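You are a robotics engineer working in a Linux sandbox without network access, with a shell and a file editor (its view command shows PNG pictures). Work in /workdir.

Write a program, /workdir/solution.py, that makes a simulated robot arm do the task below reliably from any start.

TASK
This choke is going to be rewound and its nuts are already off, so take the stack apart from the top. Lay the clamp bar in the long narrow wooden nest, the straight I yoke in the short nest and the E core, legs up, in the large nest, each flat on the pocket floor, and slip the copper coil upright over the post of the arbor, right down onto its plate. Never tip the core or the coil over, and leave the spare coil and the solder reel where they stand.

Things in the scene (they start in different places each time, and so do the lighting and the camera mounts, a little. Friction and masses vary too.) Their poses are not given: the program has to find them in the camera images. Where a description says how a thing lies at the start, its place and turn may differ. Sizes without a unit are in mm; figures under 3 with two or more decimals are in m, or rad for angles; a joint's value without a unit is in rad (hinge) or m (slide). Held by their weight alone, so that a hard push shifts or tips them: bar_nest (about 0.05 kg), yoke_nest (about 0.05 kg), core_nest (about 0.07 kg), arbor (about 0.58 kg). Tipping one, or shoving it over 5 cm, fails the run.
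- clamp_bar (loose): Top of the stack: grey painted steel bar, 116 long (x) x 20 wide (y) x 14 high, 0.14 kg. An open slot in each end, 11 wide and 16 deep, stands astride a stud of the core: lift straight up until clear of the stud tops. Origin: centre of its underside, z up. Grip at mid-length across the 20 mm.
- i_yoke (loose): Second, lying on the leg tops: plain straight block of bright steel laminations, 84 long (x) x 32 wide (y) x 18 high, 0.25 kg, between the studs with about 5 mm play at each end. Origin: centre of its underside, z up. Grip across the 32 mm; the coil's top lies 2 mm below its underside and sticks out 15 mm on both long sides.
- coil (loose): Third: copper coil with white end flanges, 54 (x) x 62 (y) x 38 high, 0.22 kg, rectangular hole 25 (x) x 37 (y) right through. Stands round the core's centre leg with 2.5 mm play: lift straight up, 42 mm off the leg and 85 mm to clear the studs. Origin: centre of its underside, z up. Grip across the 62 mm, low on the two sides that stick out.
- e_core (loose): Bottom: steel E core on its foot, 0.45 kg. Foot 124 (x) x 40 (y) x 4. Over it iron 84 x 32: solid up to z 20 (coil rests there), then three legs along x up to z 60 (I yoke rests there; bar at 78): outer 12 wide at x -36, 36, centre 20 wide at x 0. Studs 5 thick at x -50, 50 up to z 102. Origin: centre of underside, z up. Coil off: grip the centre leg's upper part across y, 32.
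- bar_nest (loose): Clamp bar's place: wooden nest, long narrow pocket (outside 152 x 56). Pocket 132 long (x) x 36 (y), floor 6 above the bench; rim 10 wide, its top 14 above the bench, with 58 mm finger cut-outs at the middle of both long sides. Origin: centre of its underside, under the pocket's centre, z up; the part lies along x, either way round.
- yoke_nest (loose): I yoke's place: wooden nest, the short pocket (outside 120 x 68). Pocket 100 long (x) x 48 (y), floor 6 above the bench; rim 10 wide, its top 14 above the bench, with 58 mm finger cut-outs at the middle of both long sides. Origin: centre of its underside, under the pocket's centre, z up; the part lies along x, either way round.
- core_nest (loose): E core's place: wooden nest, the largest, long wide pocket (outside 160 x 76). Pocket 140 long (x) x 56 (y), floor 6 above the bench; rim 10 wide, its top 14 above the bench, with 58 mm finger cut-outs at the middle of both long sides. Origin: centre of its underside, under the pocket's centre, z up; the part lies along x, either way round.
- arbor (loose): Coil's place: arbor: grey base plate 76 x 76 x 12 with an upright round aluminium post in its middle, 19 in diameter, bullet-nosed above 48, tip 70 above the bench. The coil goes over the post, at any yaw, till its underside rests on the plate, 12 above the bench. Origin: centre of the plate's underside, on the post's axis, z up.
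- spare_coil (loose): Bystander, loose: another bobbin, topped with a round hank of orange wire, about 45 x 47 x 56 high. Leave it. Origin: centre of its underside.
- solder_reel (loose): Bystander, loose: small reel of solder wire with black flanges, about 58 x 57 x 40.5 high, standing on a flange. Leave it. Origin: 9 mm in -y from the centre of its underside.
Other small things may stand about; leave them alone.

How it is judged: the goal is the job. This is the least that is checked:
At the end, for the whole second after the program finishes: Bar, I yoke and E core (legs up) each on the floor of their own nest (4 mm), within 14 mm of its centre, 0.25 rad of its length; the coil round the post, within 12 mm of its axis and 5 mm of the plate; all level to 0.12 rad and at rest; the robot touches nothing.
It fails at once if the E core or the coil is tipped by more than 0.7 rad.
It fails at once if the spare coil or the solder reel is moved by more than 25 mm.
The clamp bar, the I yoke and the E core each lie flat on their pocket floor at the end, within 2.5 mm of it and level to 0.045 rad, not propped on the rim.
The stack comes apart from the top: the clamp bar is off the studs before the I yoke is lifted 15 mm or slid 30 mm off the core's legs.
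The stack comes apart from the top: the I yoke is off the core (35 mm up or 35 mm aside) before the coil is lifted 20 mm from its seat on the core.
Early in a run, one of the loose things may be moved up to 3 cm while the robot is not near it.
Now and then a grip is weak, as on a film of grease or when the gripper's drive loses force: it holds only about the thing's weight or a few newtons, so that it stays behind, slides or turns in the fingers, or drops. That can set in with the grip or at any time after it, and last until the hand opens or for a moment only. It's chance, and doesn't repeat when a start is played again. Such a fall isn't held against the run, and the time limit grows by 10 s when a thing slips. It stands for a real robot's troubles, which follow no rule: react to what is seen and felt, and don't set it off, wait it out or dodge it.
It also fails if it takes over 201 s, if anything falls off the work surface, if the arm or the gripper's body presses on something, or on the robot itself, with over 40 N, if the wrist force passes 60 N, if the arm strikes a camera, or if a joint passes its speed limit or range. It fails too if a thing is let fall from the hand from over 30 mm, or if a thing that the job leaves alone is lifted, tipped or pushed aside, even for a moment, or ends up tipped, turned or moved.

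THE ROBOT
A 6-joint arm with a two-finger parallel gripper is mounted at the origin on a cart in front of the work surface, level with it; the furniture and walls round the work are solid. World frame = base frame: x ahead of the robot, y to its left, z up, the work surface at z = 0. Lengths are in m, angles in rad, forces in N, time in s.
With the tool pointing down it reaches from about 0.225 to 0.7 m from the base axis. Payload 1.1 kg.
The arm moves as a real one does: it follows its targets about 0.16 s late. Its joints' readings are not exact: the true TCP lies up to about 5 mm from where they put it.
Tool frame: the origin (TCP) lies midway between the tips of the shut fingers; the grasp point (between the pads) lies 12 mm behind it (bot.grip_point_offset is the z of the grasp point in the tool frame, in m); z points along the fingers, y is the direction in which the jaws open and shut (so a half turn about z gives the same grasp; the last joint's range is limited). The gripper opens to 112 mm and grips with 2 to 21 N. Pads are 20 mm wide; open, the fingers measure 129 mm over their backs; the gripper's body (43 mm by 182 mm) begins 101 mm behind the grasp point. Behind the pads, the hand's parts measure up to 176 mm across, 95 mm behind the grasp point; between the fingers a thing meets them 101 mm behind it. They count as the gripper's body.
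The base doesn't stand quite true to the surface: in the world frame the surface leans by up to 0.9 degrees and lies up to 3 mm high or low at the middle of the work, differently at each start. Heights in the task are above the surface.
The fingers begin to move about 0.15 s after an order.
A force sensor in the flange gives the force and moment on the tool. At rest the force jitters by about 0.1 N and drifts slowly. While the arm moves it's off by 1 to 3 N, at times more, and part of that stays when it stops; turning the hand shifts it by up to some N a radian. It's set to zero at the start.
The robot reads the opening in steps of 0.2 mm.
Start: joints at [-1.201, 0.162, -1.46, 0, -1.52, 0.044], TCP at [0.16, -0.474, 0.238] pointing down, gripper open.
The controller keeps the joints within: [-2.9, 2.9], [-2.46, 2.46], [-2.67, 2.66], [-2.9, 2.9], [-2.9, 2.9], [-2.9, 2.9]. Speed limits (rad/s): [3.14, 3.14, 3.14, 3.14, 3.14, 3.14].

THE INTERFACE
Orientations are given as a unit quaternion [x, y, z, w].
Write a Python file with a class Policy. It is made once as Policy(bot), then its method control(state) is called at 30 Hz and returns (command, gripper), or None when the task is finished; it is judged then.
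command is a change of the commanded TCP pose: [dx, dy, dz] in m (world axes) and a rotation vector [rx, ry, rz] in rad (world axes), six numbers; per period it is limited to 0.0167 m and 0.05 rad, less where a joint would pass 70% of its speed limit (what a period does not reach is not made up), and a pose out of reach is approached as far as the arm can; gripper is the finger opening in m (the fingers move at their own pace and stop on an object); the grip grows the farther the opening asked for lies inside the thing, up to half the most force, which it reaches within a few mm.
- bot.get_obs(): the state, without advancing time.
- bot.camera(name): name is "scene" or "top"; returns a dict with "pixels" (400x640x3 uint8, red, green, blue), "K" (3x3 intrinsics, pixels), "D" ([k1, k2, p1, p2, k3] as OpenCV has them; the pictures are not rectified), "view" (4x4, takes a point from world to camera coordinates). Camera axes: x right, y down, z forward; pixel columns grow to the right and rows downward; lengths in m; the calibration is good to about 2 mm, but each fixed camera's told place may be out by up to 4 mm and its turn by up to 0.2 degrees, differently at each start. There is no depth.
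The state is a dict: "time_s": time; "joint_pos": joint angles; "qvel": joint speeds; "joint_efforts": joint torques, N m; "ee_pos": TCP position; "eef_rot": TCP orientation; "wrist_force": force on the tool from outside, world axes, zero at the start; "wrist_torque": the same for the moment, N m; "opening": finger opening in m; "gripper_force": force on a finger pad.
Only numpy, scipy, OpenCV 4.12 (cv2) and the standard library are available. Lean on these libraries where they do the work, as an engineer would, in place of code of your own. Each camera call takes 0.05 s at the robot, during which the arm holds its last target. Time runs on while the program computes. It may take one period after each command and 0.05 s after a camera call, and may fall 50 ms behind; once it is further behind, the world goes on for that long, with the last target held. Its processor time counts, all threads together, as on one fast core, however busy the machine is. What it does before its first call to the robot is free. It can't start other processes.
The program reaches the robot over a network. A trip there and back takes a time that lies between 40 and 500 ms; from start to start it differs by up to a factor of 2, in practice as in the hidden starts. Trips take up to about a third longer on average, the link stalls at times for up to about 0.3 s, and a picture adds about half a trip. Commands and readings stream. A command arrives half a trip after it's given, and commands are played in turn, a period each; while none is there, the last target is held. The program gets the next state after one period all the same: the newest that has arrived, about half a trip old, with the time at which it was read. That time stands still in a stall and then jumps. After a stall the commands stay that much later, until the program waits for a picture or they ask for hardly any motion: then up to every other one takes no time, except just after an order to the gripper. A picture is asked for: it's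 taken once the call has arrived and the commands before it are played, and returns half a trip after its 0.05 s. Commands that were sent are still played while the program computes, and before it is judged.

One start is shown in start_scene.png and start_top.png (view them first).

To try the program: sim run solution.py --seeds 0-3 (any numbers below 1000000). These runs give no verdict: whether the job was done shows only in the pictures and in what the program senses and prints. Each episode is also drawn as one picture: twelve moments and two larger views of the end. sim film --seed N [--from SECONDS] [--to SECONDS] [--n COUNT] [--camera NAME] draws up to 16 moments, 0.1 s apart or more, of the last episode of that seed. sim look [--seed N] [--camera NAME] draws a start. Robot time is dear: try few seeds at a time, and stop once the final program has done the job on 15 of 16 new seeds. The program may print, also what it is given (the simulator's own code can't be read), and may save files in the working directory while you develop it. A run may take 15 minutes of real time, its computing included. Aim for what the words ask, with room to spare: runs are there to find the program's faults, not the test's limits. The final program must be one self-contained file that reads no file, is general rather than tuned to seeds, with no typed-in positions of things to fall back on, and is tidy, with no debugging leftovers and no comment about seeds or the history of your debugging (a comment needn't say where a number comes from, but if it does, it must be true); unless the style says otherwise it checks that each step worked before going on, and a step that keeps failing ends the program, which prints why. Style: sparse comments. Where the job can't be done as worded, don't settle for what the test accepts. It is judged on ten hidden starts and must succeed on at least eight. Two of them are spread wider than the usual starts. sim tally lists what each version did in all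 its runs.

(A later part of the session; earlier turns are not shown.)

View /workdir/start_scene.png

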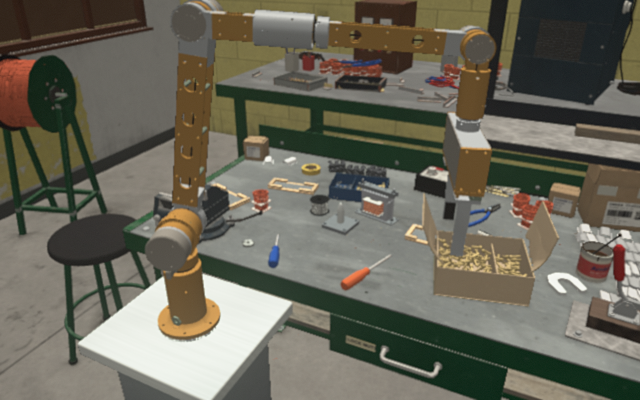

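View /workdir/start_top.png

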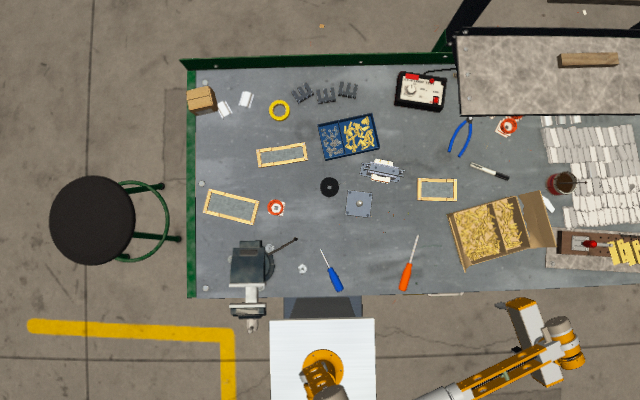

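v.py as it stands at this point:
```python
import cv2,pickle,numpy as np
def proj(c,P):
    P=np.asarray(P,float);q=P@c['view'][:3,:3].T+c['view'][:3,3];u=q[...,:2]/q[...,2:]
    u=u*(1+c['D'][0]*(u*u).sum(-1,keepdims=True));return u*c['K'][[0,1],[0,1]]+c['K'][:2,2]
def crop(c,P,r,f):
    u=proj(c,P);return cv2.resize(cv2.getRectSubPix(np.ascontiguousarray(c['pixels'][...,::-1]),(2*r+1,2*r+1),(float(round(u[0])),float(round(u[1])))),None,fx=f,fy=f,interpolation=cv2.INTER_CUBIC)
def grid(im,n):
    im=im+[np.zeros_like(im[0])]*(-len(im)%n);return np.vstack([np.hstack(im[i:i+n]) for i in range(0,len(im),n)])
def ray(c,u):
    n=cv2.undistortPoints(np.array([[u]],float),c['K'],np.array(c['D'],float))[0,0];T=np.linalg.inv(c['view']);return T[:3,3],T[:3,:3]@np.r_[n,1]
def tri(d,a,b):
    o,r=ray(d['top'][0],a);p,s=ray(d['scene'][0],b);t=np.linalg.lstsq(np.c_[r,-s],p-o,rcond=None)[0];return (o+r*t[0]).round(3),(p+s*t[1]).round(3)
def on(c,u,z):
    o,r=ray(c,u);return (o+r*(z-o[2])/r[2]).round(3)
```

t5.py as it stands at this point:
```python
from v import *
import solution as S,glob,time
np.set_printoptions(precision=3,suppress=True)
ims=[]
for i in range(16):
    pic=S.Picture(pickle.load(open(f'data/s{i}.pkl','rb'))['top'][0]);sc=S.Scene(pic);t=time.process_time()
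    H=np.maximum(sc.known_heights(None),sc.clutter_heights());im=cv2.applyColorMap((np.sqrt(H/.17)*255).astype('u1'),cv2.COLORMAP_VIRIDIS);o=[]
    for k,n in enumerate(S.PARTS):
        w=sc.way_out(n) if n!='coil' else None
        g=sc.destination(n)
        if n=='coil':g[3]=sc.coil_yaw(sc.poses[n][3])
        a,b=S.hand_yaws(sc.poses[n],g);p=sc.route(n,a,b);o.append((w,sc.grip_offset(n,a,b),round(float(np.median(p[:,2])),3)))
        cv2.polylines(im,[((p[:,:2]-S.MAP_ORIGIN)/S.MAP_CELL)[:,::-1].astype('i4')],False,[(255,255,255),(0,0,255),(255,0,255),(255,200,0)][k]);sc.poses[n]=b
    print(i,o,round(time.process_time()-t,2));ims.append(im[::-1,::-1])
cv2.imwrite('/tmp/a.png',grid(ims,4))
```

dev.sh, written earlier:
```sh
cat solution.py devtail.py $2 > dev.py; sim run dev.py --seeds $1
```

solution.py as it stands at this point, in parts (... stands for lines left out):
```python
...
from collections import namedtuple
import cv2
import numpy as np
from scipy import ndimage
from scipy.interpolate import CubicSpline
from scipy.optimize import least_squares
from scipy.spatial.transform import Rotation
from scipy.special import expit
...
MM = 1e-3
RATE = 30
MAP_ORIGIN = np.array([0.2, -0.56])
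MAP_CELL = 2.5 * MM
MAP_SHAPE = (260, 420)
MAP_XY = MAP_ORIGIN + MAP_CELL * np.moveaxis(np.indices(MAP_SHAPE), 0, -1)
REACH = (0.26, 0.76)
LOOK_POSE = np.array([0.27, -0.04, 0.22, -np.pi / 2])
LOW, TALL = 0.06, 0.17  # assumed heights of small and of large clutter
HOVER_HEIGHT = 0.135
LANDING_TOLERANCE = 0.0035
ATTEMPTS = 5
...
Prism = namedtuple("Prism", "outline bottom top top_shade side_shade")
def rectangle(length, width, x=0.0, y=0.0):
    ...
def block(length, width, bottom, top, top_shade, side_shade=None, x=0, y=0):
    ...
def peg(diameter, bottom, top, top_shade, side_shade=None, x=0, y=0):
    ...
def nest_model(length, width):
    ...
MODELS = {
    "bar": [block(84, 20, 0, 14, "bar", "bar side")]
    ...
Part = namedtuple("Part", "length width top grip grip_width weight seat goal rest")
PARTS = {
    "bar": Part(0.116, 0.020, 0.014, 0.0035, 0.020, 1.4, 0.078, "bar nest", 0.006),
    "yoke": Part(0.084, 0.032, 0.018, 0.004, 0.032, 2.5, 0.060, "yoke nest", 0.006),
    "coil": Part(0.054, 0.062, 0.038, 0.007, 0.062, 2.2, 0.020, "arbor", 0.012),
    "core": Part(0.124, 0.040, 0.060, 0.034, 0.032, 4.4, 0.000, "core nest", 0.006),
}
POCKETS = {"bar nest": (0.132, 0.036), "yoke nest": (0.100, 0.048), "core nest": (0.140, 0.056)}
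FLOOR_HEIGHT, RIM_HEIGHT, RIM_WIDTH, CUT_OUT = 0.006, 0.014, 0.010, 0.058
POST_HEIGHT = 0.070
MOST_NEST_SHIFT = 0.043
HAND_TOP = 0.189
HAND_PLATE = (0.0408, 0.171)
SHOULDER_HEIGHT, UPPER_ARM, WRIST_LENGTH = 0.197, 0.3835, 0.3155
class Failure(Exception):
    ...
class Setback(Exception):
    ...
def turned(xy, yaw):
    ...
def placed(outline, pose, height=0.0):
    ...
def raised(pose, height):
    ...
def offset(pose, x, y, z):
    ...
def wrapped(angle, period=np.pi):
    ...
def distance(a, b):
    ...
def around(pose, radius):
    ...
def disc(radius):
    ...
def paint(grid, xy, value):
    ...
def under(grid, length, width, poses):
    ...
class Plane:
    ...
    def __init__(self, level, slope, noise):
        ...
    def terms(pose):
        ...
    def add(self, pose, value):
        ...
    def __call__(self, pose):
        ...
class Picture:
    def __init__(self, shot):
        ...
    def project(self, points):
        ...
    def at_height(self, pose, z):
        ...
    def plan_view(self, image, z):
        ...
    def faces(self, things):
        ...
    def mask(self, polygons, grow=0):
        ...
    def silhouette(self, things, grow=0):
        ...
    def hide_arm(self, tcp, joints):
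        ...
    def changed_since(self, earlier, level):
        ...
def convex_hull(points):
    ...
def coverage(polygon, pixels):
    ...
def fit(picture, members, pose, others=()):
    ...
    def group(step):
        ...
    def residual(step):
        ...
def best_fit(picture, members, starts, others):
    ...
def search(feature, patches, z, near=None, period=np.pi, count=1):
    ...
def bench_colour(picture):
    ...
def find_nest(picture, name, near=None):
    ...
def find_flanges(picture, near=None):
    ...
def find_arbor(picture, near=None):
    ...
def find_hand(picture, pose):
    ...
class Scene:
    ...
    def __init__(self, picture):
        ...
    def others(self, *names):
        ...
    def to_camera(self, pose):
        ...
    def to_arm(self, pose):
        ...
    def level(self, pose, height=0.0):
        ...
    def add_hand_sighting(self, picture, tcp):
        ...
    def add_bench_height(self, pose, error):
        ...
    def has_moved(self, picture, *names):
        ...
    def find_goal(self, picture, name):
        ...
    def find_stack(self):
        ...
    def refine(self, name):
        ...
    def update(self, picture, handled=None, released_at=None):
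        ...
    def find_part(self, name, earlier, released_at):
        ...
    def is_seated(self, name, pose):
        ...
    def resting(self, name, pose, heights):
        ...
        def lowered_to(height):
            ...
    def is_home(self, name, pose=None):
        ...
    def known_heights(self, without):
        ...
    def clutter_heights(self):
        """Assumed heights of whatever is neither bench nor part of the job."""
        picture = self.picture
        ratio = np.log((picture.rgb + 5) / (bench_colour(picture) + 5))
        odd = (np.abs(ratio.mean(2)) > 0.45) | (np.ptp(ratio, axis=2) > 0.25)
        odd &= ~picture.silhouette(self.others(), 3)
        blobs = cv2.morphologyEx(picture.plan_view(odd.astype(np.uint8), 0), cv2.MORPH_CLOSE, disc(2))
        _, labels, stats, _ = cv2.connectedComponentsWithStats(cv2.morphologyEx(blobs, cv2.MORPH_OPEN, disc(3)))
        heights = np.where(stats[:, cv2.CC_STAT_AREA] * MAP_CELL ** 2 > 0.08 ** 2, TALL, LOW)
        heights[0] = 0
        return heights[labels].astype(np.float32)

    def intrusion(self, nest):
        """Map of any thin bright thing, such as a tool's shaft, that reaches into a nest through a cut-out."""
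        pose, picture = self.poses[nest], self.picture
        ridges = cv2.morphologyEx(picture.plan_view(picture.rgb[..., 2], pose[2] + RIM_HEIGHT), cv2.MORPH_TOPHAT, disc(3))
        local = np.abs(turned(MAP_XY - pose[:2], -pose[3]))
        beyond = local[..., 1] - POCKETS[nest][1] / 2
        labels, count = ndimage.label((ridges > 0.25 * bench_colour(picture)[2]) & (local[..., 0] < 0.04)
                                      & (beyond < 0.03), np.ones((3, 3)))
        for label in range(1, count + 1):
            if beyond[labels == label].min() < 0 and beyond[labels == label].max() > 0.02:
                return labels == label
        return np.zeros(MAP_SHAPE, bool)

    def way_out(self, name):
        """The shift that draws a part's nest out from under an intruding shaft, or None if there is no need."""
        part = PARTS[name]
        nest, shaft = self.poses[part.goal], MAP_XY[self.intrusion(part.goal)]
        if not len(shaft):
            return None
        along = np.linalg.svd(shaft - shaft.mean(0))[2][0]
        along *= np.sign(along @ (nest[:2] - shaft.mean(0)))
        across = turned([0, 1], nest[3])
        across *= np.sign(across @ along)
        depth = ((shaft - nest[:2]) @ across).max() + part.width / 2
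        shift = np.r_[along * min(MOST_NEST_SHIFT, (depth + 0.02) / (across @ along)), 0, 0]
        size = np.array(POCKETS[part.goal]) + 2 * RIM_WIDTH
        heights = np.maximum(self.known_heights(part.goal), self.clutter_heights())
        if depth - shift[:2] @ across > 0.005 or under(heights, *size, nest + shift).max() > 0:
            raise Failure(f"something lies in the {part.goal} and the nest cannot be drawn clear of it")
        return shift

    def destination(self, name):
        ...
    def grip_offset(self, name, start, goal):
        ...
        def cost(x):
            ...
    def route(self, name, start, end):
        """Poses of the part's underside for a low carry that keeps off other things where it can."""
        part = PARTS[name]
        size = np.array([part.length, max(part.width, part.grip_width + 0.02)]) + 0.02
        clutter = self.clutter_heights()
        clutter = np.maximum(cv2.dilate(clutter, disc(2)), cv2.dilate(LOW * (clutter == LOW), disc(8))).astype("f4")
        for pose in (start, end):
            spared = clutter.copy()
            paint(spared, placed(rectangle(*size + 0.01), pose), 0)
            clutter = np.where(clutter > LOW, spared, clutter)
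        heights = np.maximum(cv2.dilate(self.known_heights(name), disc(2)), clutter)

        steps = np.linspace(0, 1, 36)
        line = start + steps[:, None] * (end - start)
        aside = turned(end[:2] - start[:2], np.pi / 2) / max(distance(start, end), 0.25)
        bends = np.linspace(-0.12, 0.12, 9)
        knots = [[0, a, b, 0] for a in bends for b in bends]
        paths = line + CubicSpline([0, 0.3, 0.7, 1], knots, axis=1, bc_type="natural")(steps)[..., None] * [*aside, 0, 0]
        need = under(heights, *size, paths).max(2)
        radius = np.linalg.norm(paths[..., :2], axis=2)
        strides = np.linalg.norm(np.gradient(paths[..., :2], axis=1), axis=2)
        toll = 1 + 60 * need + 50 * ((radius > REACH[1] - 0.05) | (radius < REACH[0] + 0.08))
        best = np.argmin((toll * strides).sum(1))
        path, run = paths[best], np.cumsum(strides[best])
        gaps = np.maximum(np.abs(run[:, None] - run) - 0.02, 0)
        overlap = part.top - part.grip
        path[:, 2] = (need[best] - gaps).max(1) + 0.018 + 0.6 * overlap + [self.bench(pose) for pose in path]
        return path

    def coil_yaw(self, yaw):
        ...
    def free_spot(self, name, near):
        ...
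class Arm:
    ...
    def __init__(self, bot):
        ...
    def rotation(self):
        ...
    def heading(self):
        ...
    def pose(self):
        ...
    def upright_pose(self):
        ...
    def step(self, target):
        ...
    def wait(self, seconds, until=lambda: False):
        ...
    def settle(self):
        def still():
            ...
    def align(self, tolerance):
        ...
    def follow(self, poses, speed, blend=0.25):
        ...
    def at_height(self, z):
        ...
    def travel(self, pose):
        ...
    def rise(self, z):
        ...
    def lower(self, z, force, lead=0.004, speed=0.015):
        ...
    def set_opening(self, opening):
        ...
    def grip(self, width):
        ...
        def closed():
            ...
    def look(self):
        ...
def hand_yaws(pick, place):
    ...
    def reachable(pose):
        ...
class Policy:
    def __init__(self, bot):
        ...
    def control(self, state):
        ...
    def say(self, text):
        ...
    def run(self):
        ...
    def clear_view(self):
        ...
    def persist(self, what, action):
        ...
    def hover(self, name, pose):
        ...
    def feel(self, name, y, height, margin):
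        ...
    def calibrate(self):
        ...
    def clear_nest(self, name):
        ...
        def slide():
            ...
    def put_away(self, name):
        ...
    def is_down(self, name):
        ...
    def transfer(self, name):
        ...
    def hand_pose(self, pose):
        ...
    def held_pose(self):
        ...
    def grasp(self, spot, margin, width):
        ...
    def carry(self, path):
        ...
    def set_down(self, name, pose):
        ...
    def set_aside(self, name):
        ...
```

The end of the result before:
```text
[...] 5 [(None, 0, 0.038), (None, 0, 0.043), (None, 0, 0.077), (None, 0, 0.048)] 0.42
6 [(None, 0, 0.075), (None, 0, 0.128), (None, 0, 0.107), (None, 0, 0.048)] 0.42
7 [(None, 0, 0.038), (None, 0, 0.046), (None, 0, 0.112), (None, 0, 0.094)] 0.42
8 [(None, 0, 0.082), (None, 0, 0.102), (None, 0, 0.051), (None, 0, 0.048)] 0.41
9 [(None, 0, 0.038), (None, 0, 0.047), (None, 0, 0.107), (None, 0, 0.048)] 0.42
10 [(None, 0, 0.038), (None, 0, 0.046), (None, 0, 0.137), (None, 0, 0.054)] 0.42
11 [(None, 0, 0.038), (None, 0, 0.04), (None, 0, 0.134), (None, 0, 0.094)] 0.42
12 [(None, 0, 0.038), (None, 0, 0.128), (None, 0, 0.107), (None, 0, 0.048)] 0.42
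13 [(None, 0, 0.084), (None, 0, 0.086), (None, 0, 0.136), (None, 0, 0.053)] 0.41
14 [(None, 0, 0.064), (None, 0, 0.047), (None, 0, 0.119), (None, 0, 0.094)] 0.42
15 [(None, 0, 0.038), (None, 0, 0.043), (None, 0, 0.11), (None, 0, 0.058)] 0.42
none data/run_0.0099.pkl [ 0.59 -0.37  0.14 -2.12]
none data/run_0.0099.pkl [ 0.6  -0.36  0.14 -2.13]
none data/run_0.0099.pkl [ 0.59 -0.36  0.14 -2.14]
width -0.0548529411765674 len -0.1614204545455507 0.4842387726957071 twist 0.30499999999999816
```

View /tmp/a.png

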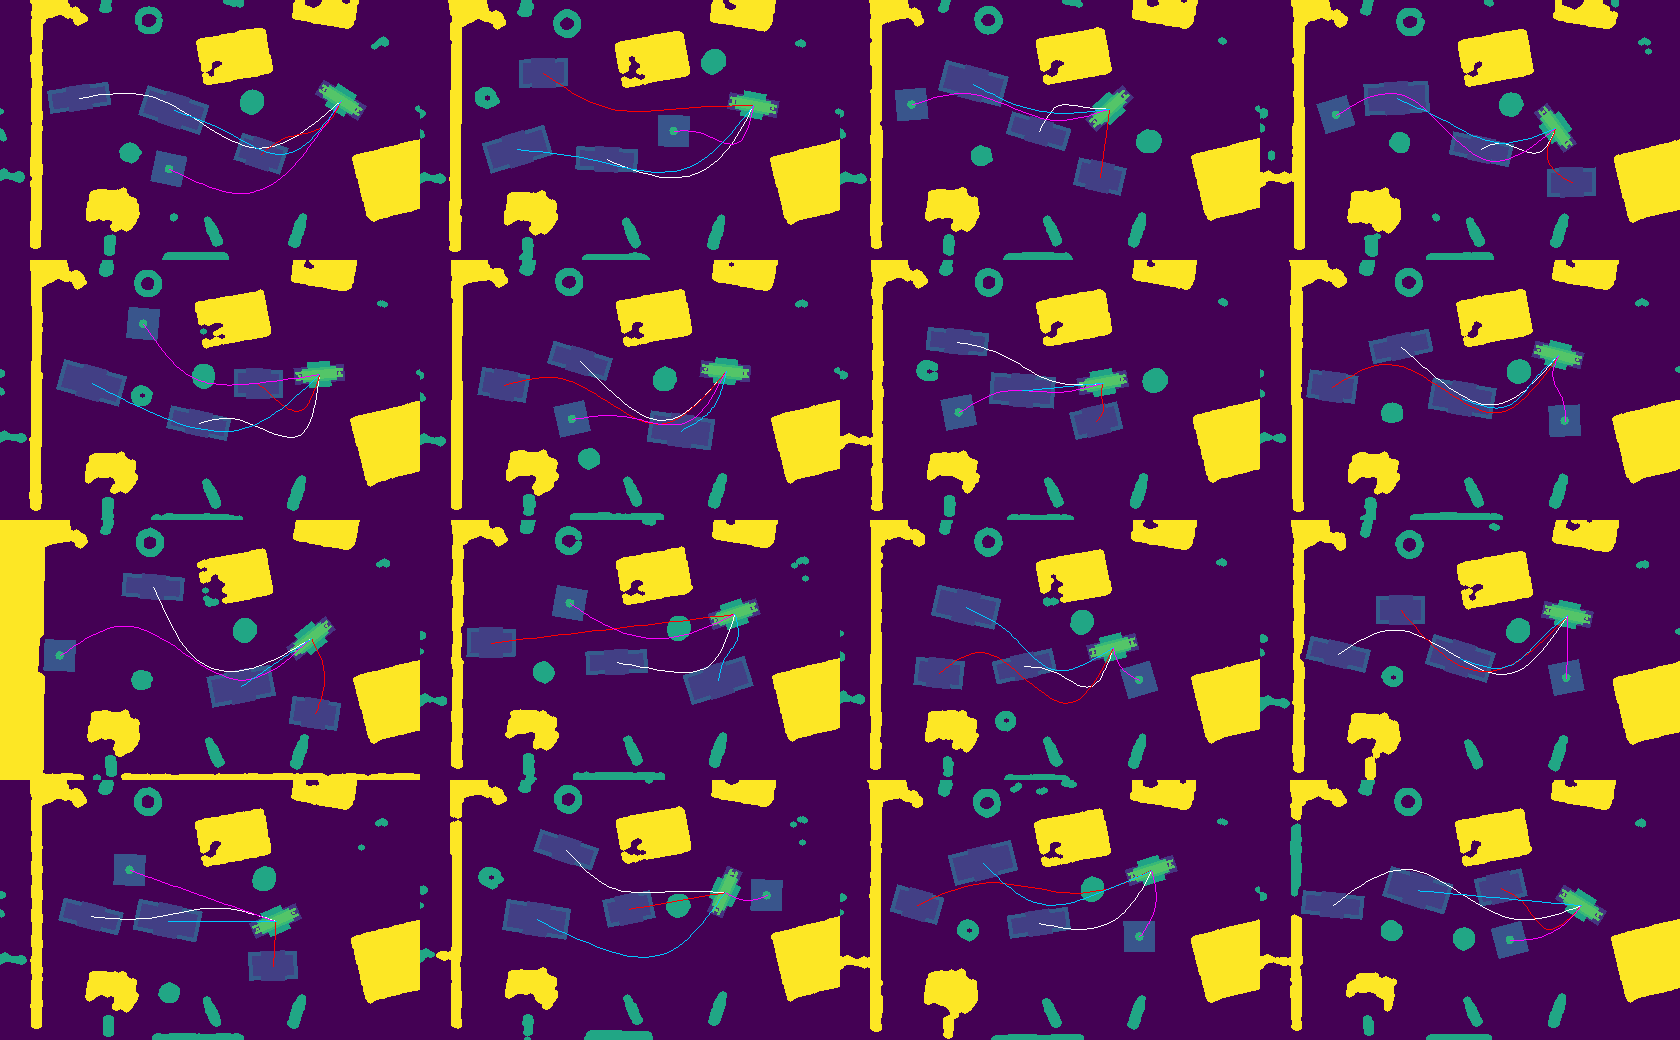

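```bash
cd /workdir; cat > t6.py <<'E'
from v import *
import solution as S
ims=[]
for i in (3,8,9,5):
    pic=S.Picture(pickle.load(open(f'data/s{i}.pkl','rb'))['top'][0]);sc=S.Scene(pic);p=sc.poses['yoke nest']
    c=((p[:2]-S.MAP_ORIGIN)/S.MAP_CELL).astype(int)
    for ch in (pic.rgb[...,2],):
      b=pic.plan_view(ch,.014)/S.bench_colour(pic)[2];r=cv2.morphologyEx(b,cv2.MORPH_TOPHAT,S.disc(3))
      for x in (b*100,r*400,sc.intrusion('yoke nest')*255.):ims.append(cv2.resize(np.clip(x[c[0]-35:c[0]+35,c[1]-35:c[1]+35],0,255).astype('u1'),None,fx=5,fy=5,interpolation=0))
      if i in(3,8):print(r[c[0]-25:c[0]+16,c[1]-10:c[1]+10].max(1).round(2))
cv2.imwrite('/tmp/a.png',grid(ims,6))
E
python3 t6.py
```

View /tmp/a.png

```text
[0.24 0.24 0.22 0.21 0.19 0.21 0.2  0.18 0.22 0.23 0.22 0.25 0.3  0.37
 0.34 0.29 0.22 0.24 0.23 0.19 0.23 0.22 0.2  0.2  0.25 0.25 0.13 0.03
 0.03 0.03 0.04 0.06 0.07 0.05 0.03 0.01 0.   0.02 0.09 0.06 0.04]
[0.02 0.02 0.04 0.05 0.06 0.21 0.29 0.33 0.33 0.33 0.35 0.35 0.34 0.36
 0.33 0.3  0.24 0.19 0.2  0.2  0.18 0.15 0.16 0.18 0.17 0.15 0.16 0.19
 0.19 0.18 0.18 0.18 0.14 0.15 0.19 0.18 0.17 0.11 0.05 0.04 0.06]
```

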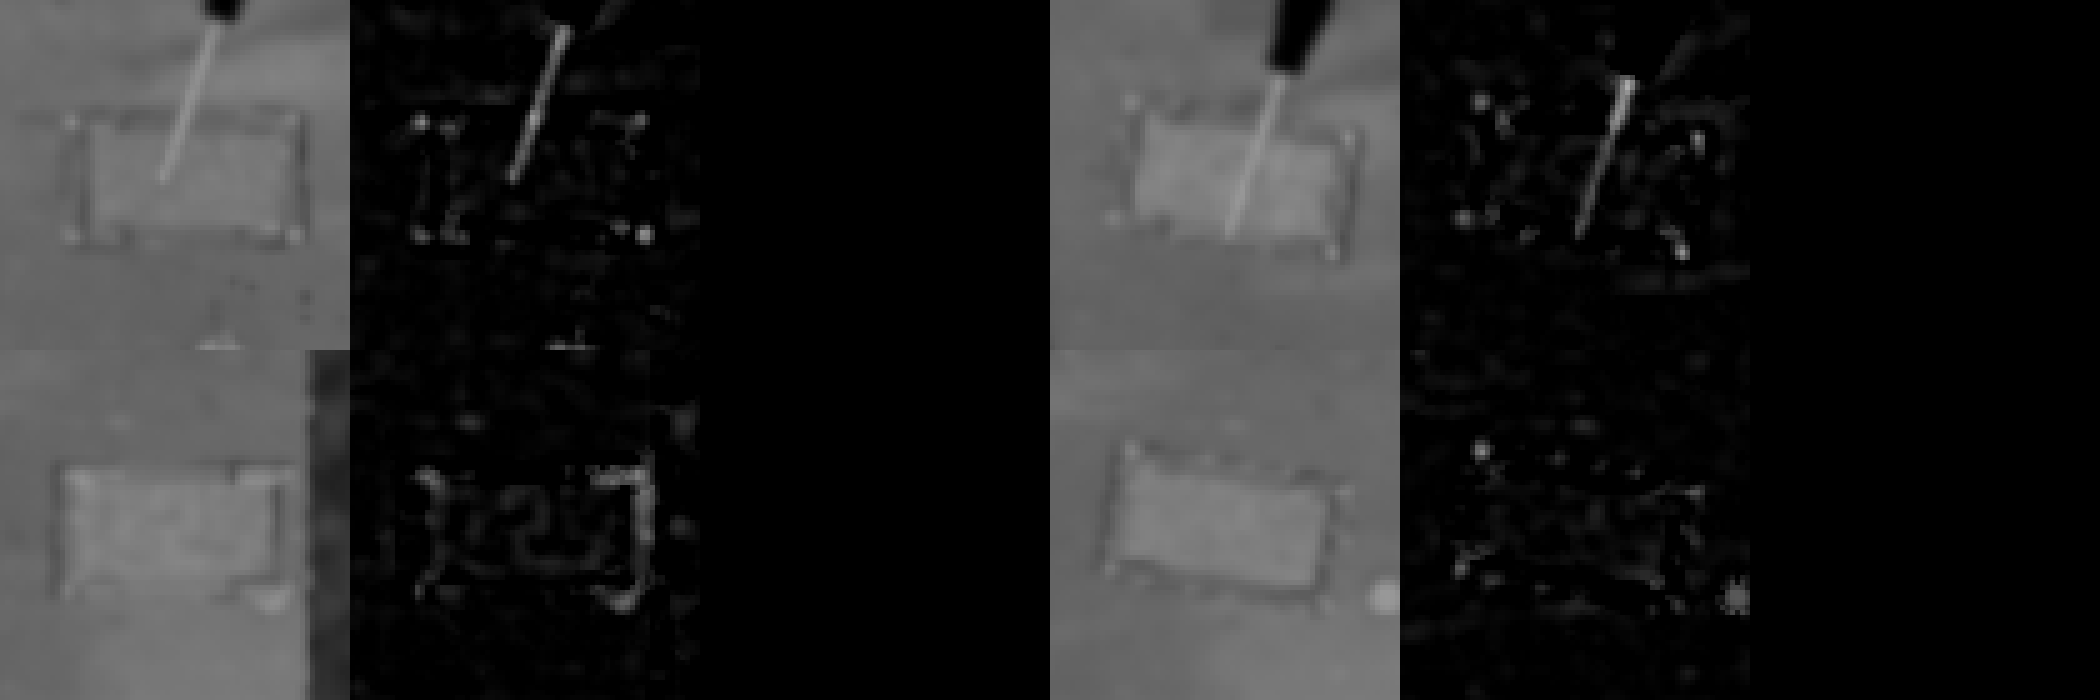

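```bash
cd /workdir; cat > ed.py <<'E'
s=open('solution.py').read()
def rep(a,b):
    global s
    assert s.count(a)>=1,a
    s=s.replace(a,b)
def between(a,b,new):
    global s
    i=s.index(a);j=s.index(b,i) if b else len(s)
    s=s[:i]+new+s[j:]
def save(): open('solution.py','w').write(s)
E
python3 - <<'E'
from ed import *
rep("ridges > 0.25 *","ridges > 0.11 *");rep("(local[..., 0] < 0.04)","(local[..., 0] < 0.035)");rep(".min() < 0 and",".min() < -0.003 and")
rep("(depth + 0.02) / (across","(depth + 0.007) / (across")
rep("(np.abs(ratio.mean(2)) > 0.45) |","(ratio.mean(2) < -0.32) | (ratio.mean(2) > 0.45) |")
between("        clutter = self.clutter_heights()\n        clutter = np.max","        for pose in (start, end)",'''        avoid = self.clutter_heights()
        clutter = np.maximum(cv2.dilate(avoid, disc(3)), cv2.dilate(np.minimum(avoid, LOW), disc(6)))
''')
rep("toll = 1 + 60 * need + 50 * ((radius > REACH[1] - 0.05) | (radius < REACH[0] + 0.08))","toll = 1 + 60 * need + 15 * (under(avoid, *size, paths).max(2) > 0)\n        toll += 50 * ((radius > REACH[1] - 0.05) | (radius < REACH[0] + 0.08))")
rep("clutter = np.where(clutter > LOW, spared, clutter)","clutter = np.where(cv2.dilate(avoid, disc(6)) > LOW, spared, clutter)")
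rep("bends = np.linspace(-0.12, 0.12, 9)","bends = np.linspace(-0.15, 0.15, 11)")
save()
E
OMP_NUM_THREADS=1 python3 t5.py; cat > t7.py <<'E'
from v import *
import solution as S,glob
c=pickle.load(open('data/s4.pkl','rb'))['top'][0];sc_=[]
for f in sorted(glob.glob('looks/*')):
    c['pixels']=cv2.imread(f)[...,::-1];pic=S.Picture(c)
    try:
        sc=S.Scene(pic);w=[n for n in S.POCKETS if sc.intrusion(n).any()]
        r=[S.find_nest(pic,n)[0] for n in S.POCKETS]+[S.find_arbor(pic)[0],S.find_flanges(pic)[0]];sc_.append(r)
        if w or min(r)<.55:print(f,w,np.round(r,2))
    except S.Failure as e:print(f,e)
print(np.min(sc_,0))
E
OMP_NUM_THREADS=1 python3 t7.py
```

View /tmp/a.png

```text
0 [(None, 0, 0.038), (None, 0, 0.059), (None, 0, 0.061), (None, 0, 0.05)] 1.06
1 [(None, 0, 0.038), (None, 0, 0.046), (None, 0, 0.107), (None, 0, 0.048)] 1.02
2 [(None, 0, 0.102), (None, 0, 0.128), (None, 0, 0.085), (None, 0, 0.054)] 1.07
3 [(None, 0, 0.068), (array([ 0.025, -0.009,  0.   ,  0.   ]), 0, 0.126), (None, 0, 0.057), (None, 0, 0.054)] 1.12
4 [(None, 0, 0.038), (None, 0, 0.049), (None, 0, 0.097), (None, 0, 0.072)] 1.08
5 [(None, 0, 0.038), (None, 0, 0.04), (None, 0, 0.077), (None, 0, 0.048)] 1.05
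6 [(None, 0, 0.083), (None, 0, 0.128), (None, 0, 0.107), (None, 0, 0.048)] 1.11
7 [(None, 0, 0.038), (None, 0, 0.04), (None, 0, 0.107), (None, 0, 0.094)] 1.17
8 [(None, 0, 0.038), (array([ 0.041, -0.014,  0.   ,  0.   ]), 0, 0.101), (None, 0, 0.051), (None, 0, 0.048)] 1.1
9 [(None, 0, 0.038), (None, 0, 0.04), (None, 0, 0.092), (None, 0, 0.048)] 1.11
10 [(None, 0, 0.038), (None, 0, 0.046), (None, 0, 0.137), (None, 0, 0.054)] 1.19
11 [(None, 0, 0.038), (None, 0, 0.04), (None, 0, 0.134), (None, 0, 0.081)] 1.15
12 [(None, 0, 0.038), (None, 0, 0.128), (None, 0, 0.107), (None, 0, 0.048)] 1.13
13 [(None, 0, 0.126), (None, 0, 0.071), (None, 0, 0.136), (None, 0, 0.034)] 1.17
14 [(None, 0, 0.055), (None, 0, 0.046), (None, 0, 0.119), (None, 0, 0.054)] 1.15
15 [(None, 0, 0.038), (None, 0, 0.043), (None, 0, 0.11), (None, 0, 0.058)] 1.13
looks/158.png [] [0.95 0.91 0.9  0.54 0.86]
looks/224.png [] [0.96 0.94 0.95 0.55 0.92]
looks/245.png [] [0.91 0.91 0.93 0.52 0.85]
[0.85171217 0.85385835 0.80427027 0.5209281  0.75652933]
```

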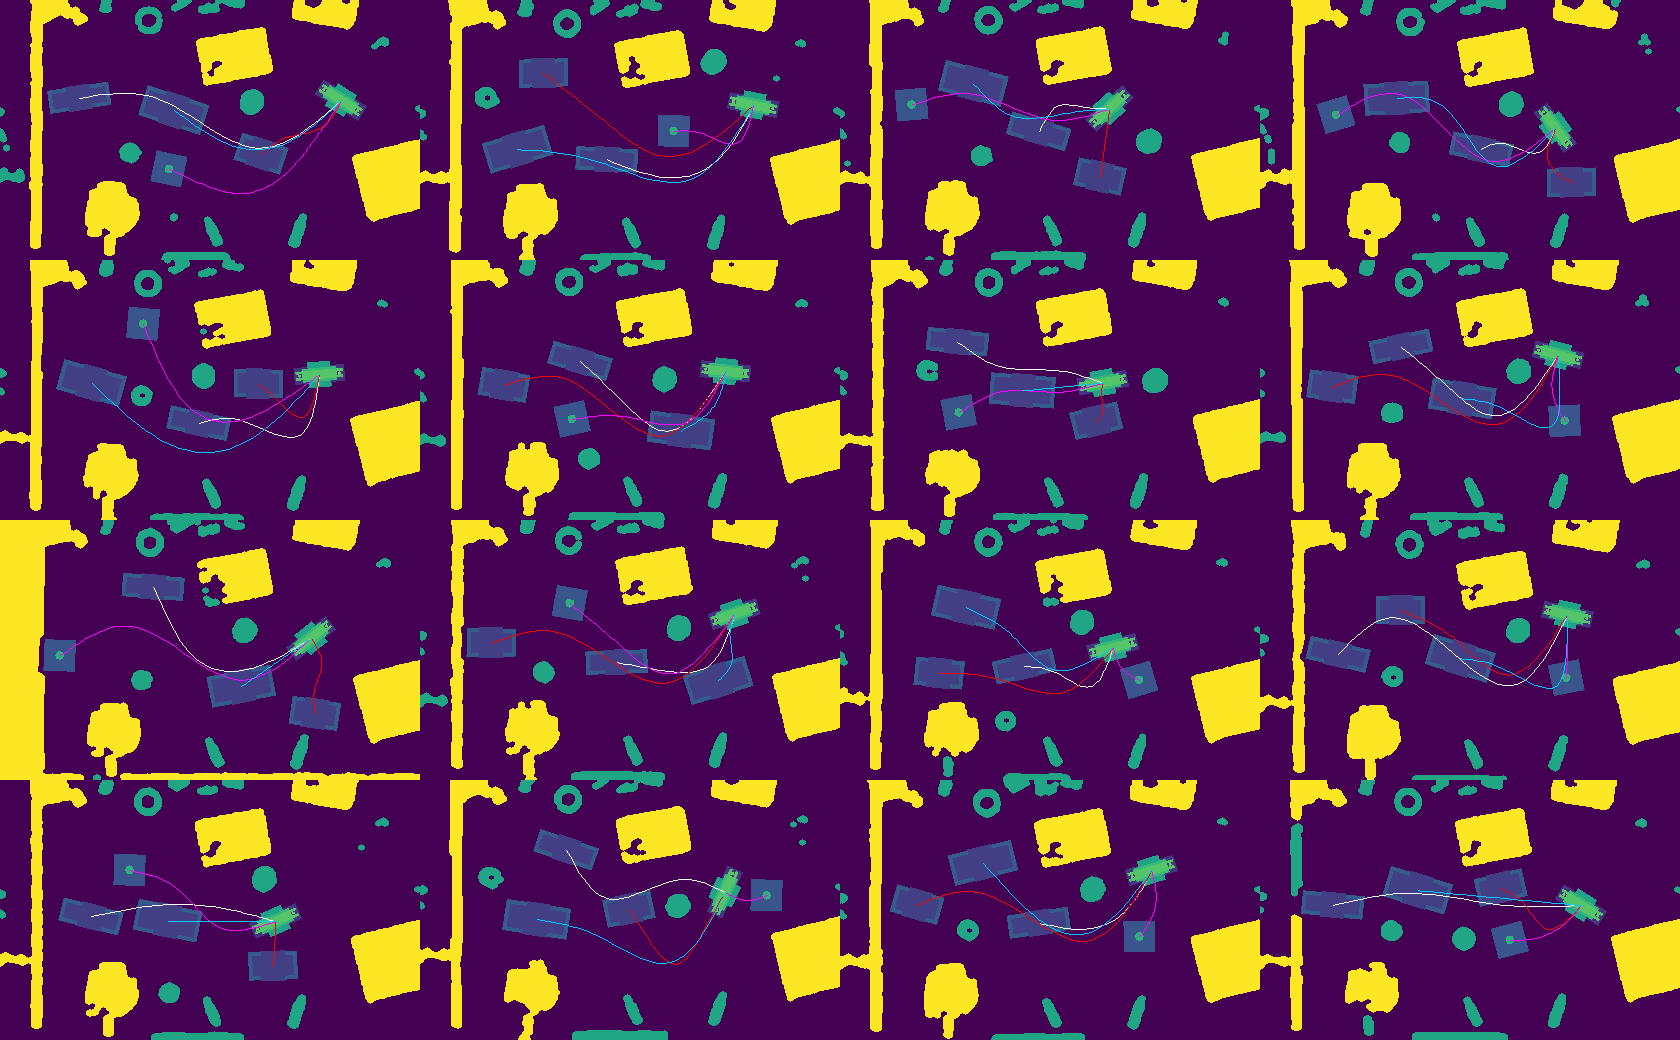

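```bash
cd /workdir; rm data/run_*; sh dev.sh 3,8,208,222
```

```text
seed 3: ran (140.06 s, 4.63 s of it while the program computed)
  peaks (forces smoothed over 0.04 s; joint_speed as a share of its limit): {'wrist_N': 12.8, 'joint_speed': 0.41}
  printed:
          hand [ 0.53  -0.249  0.135 -1.567] [ 1.3 -2.2]
          bench [ 0.529 -0.25 ] err 0.5 pred 0.0
          moved bar nest 19.9 [ 0.455 -0.064  0.     1.355]
          hand [ 0.603  0.147  0.135 -1.569] [-1.   0.6]
          bench [0.603 0.147] err 2.9 pred 0.4
          hand [ 0.53  -0.25   0.136 -2.5  ] [0.1 0.4]
          hand [ 0.456 -0.064  0.043 -1.785] [-1.6 -0.7]
          bench [ 0.455 -0.064] err -1.8 pred 1.6
          moved bar 203.2 [ 0.454 -0.062  0.007 -1.79 ]
      38.8 s  the bar is in place, 2.2 mm off centre
    id 0.0127
      38.8 s  something reaches into the yoke nest; sliding the nest 26 mm
          hand [ 0.422 -0.252  0.134 -1.542] [-0.1 -0.2]
          moved yoke nest 24.9 [ 4.160e-01 -2.990e-01 -1.000e-03  1.596e+00]
          hand [ 0.516 -0.257  0.135 -2.499] [-0.1 -0.3]
      60.5 s  yoke: it slipped out of the fingers
      64.0 s  the yoke is not in place
          hand [ 0.515 -0.256  0.135 -2.502] [-0.  -0.2]
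          hand [ 0.417 -0.314  0.053 -1.546] [-0.5  0.3]
          bench [ 0.416 -0.299] err 0.5 pred -0.8
          moved yoke 123.5 [ 0.415 -0.299  0.006 -1.539]
      83.9 s  the yoke is in place, 1.6 mm off centre
          hand [ 0.529 -0.249  0.135 -2.504] [ 0.  -0.3]
          hand [ 0.561  0.298  0.116 -1.982] [ 0.1 -0.8]
          bench [0.561 0.298] err 0.5 pred 3.0
          moved coil 548.7 [ 0.561  0.298  0.015 -1.984]
     114.8 s  the coil is in place, 0.4 mm off centre
          hand [ 0.529 -0.249  0.135 -2.511] [ 0.  -0.1]
          hand [ 0.603  0.146  0.084 -1.511] [-0.8 -0.1]
          bench [0.603 0.147] err 0.7 pred 2.8
          moved core 403.2 [ 0.601  0.147  0.009 -1.512]
     138.0 s  the core is in place, 2.2 mm off centre
     138.0 s  done
seed 8: ran (142.72 s, 4.03 s of it while the program computed)
  peaks (forces smoothed over 0.04 s; joint_speed as a share of its limit): {'wrist_N': 9.39, 'joint_speed': 0.4}
  printed:
          hand [ 0.553 -0.289  0.135 -1.571] [ 0.1 -1.7]
          bench [ 0.553 -0.289] err 3.7 pred 0.0
          moved bar nest 17.4 [0.698 0.11  0.003 1.493]
          hand [ 0.698  0.11   0.138 -1.571] [-0.6  1.2]
          bench [0.698 0.11 ] err -0.1 pred 2.8
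          hand [ 0.553 -0.289  0.139 -0.893] [-0.2  0.1]
          hand [ 0.698  0.111  0.044 -1.649] [-0.6 -0.1]
          bench [0.698 0.11 ] err -0.2 pred 2.7
          moved bar 420.5 [ 0.697  0.107  0.009 -1.647]
      42.4 s  the bar is in place, 3.4 mm off centre
    id 0.0180
      42.4 s  something reaches into the yoke nest; sliding the nest 43 mm
          hand [ 0.399 -0.266  0.139 -1.721] [-0.6 -0.3]
          moved yoke nest 41.1 [ 0.404 -0.311  0.004  1.422]
          hand [ 0.558 -0.296  0.139 -0.904] [ 0.2 -0.1]
          hand [ 0.409 -0.32   0.069 -1.72 ] [-0.5  0.5]
          moved yoke 142.1 [ 0.413 -0.313  0.01  -1.713]
      72.2 s  the yoke is not in place
          hand [ 0.412 -0.322  0.139 -1.714] [-0.2 -0.7]
          hand [ 0.409 -0.32   0.048 -1.72 ] [-0.3  0.9]
          bench [ 0.41  -0.312] err -0.2 pred 3.6
      89.1 s  the yoke is not in place
          hand [ 0.412 -0.321  0.139 -1.726] [-0.  -0.7]
          hand [ 0.409 -0.32   0.048 -1.72 ] [-0.3  0.8]
          bench [ 0.41  -0.312] err -0.1 pred 3.5
     106.3 s  the yoke is not in place
          hand [ 0.413 -0.321  0.139 -1.719] [ 0.  -0.6]
          hand [ 0.409 -0.32   0.048 -1.72 ] [-0.2  0.5]
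          bench [ 0.41  -0.312] err -0.0 pred 3.5
     123.7 s  the yoke is not in place
          hand [ 0.413 -0.321  0.139 -1.72 ] [ 0.2 -0.5]
          hand [ 0.409 -0.32   0.048 -1.72 ] [-0.3  0.6]
          bench [ 0.41  -0.312] err -0.1 pred 3.4
     140.8 s  the yoke is not in place
     140.8 s  giving up: the yoke is not in place after 5 attempts
seed 208: ran (115.25 s, 3.22 s of it while the program computed)
  peaks (forces smoothed over 0.04 s; joint_speed as a share of its limit): {'wrist_N': 26.97, 'joint_speed': 0.45}
  printed:
          hand [ 0.658 -0.261  0.135 -1.568] [-1.   1.8]
          bench [ 0.657 -0.263] err 3.1 pred 0.0
          moved arbor 17.3 [0.495 0.278 0.002 0.157]
          hand [ 0.552  0.081  0.137 -1.571] [-0.1 -1.4]
          bench [0.551 0.081] err 2.7 pred 2.3
          hand [ 0.661 -0.262  0.139 -2.889] [-0.1 -0.5]
          hand [ 0.532 -0.332  0.078 -1.275] [-0.5 -0.5]
          bench [ 0.532 -0.331] err -0.1 pred 3.0
          moved bar 141.8 [ 0.533 -0.329  0.009 -1.276]
      40.8 s  the bar is in place, 2.8 mm off centre
    id 0.0268
          hand [ 0.66  -0.264  0.138 -2.902] [-0.1 -0.3]
          hand [ 0.551  0.08   0.048 -1.304] [-1.  -0.3]
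          bench [0.551 0.08 ] err 0.5 pred 4.7
          moved yoke 361.7 [ 0.551  0.08   0.011 -1.316]
      62.6 s  the yoke is in place, 0.4 mm off centre
          hand [ 0.656 -0.261  0.138 -2.889] [-0.3 -0.5]
          hand [ 0.496  0.276  0.119 -2.105] [-0.1 -0.5]
          bench [0.495 0.277] err 0.8 pred 5.9
          moved coil 561.4 [ 0.496  0.277  0.018 -2.106]
      92.4 s  the coil is in place, 0.9 mm off centre
          hand [ 0.657 -0.263  0.138 -2.896] [-0.3 -0.9]
          hand [ 0.433 -0.053  0.086 -1.541] [0.2 0.3]
          bench [ 0.432 -0.053] err -0.2 pred 4.5
          moved core 308.1 [ 0.433 -0.052  0.01  -1.542]
     113.2 s  the core is in place, 1.2 mm off centre
     113.2 s  done
seed 222: ran (78.98 s, 3.02 s of it while the program computed)
  peaks (forces smoothed over 0.04 s; joint_speed as a share of its limit): {'wrist_N': 11.68, 'joint_speed': 0.44}
  printed:
          hand [ 0.54  -0.16   0.135 -1.571] [-0.7  0.1]
          bench [ 0.54 -0.16] err 4.6 pred 0.0
          moved arbor 28.9 [ 0.564 -0.28   0.005  0.07 ]
          hand [ 0.457  0.248  0.139 -1.571] [-2.1 -1.4]
          bench [0.457 0.248] err -0.1 pred 3.7
          hand [ 0.542 -0.16   0.139  0.086] [-0.3  0.3]
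      27.2 s  bar: it slipped out of the fingers
    id 0.0324
          moved bar 429.0 [0.485 0.265 0.018 1.804]
      31.3 s  the bar is not in place
          hand [ 0.485  0.265  0.139 -1.338] [0.2 0.3]
      39.1 s  bar: the fingers closed to 8 mm
          moved bar 21.1 [0.49  0.245 0.014 1.816]
      42.8 s  the bar is not in place
          hand [ 0.49   0.245  0.139 -1.325] [-0.2  0.3]
      50.6 s  bar: the fingers closed to 8 mm
      54.2 s  the bar is not in place
          hand [ 0.49   0.245  0.139 -1.327] [-0.1  0.2]
      62.0 s  bar: the fingers closed to 8 mm
      65.7 s  the bar is not in place
          hand [ 0.49   0.245  0.139 -1.327] [-0.1  0.2]
      73.4 s  bar: the fingers closed to 8 mm
      77.1 s  the bar is not in place
      77.1 s  giving up: the bar is not in place after 5 attempts
seed 3 drawn, picture: /workdir/pics/film_31_3.png
seed 8 drawn, picture: /workdir/pics/film_31_8.png
seed 208 drawn, picture: /workdir/pics/film_31_208.png
seed 222 drawn, picture: /workdir/pics/film_31_222.png
4 run
```

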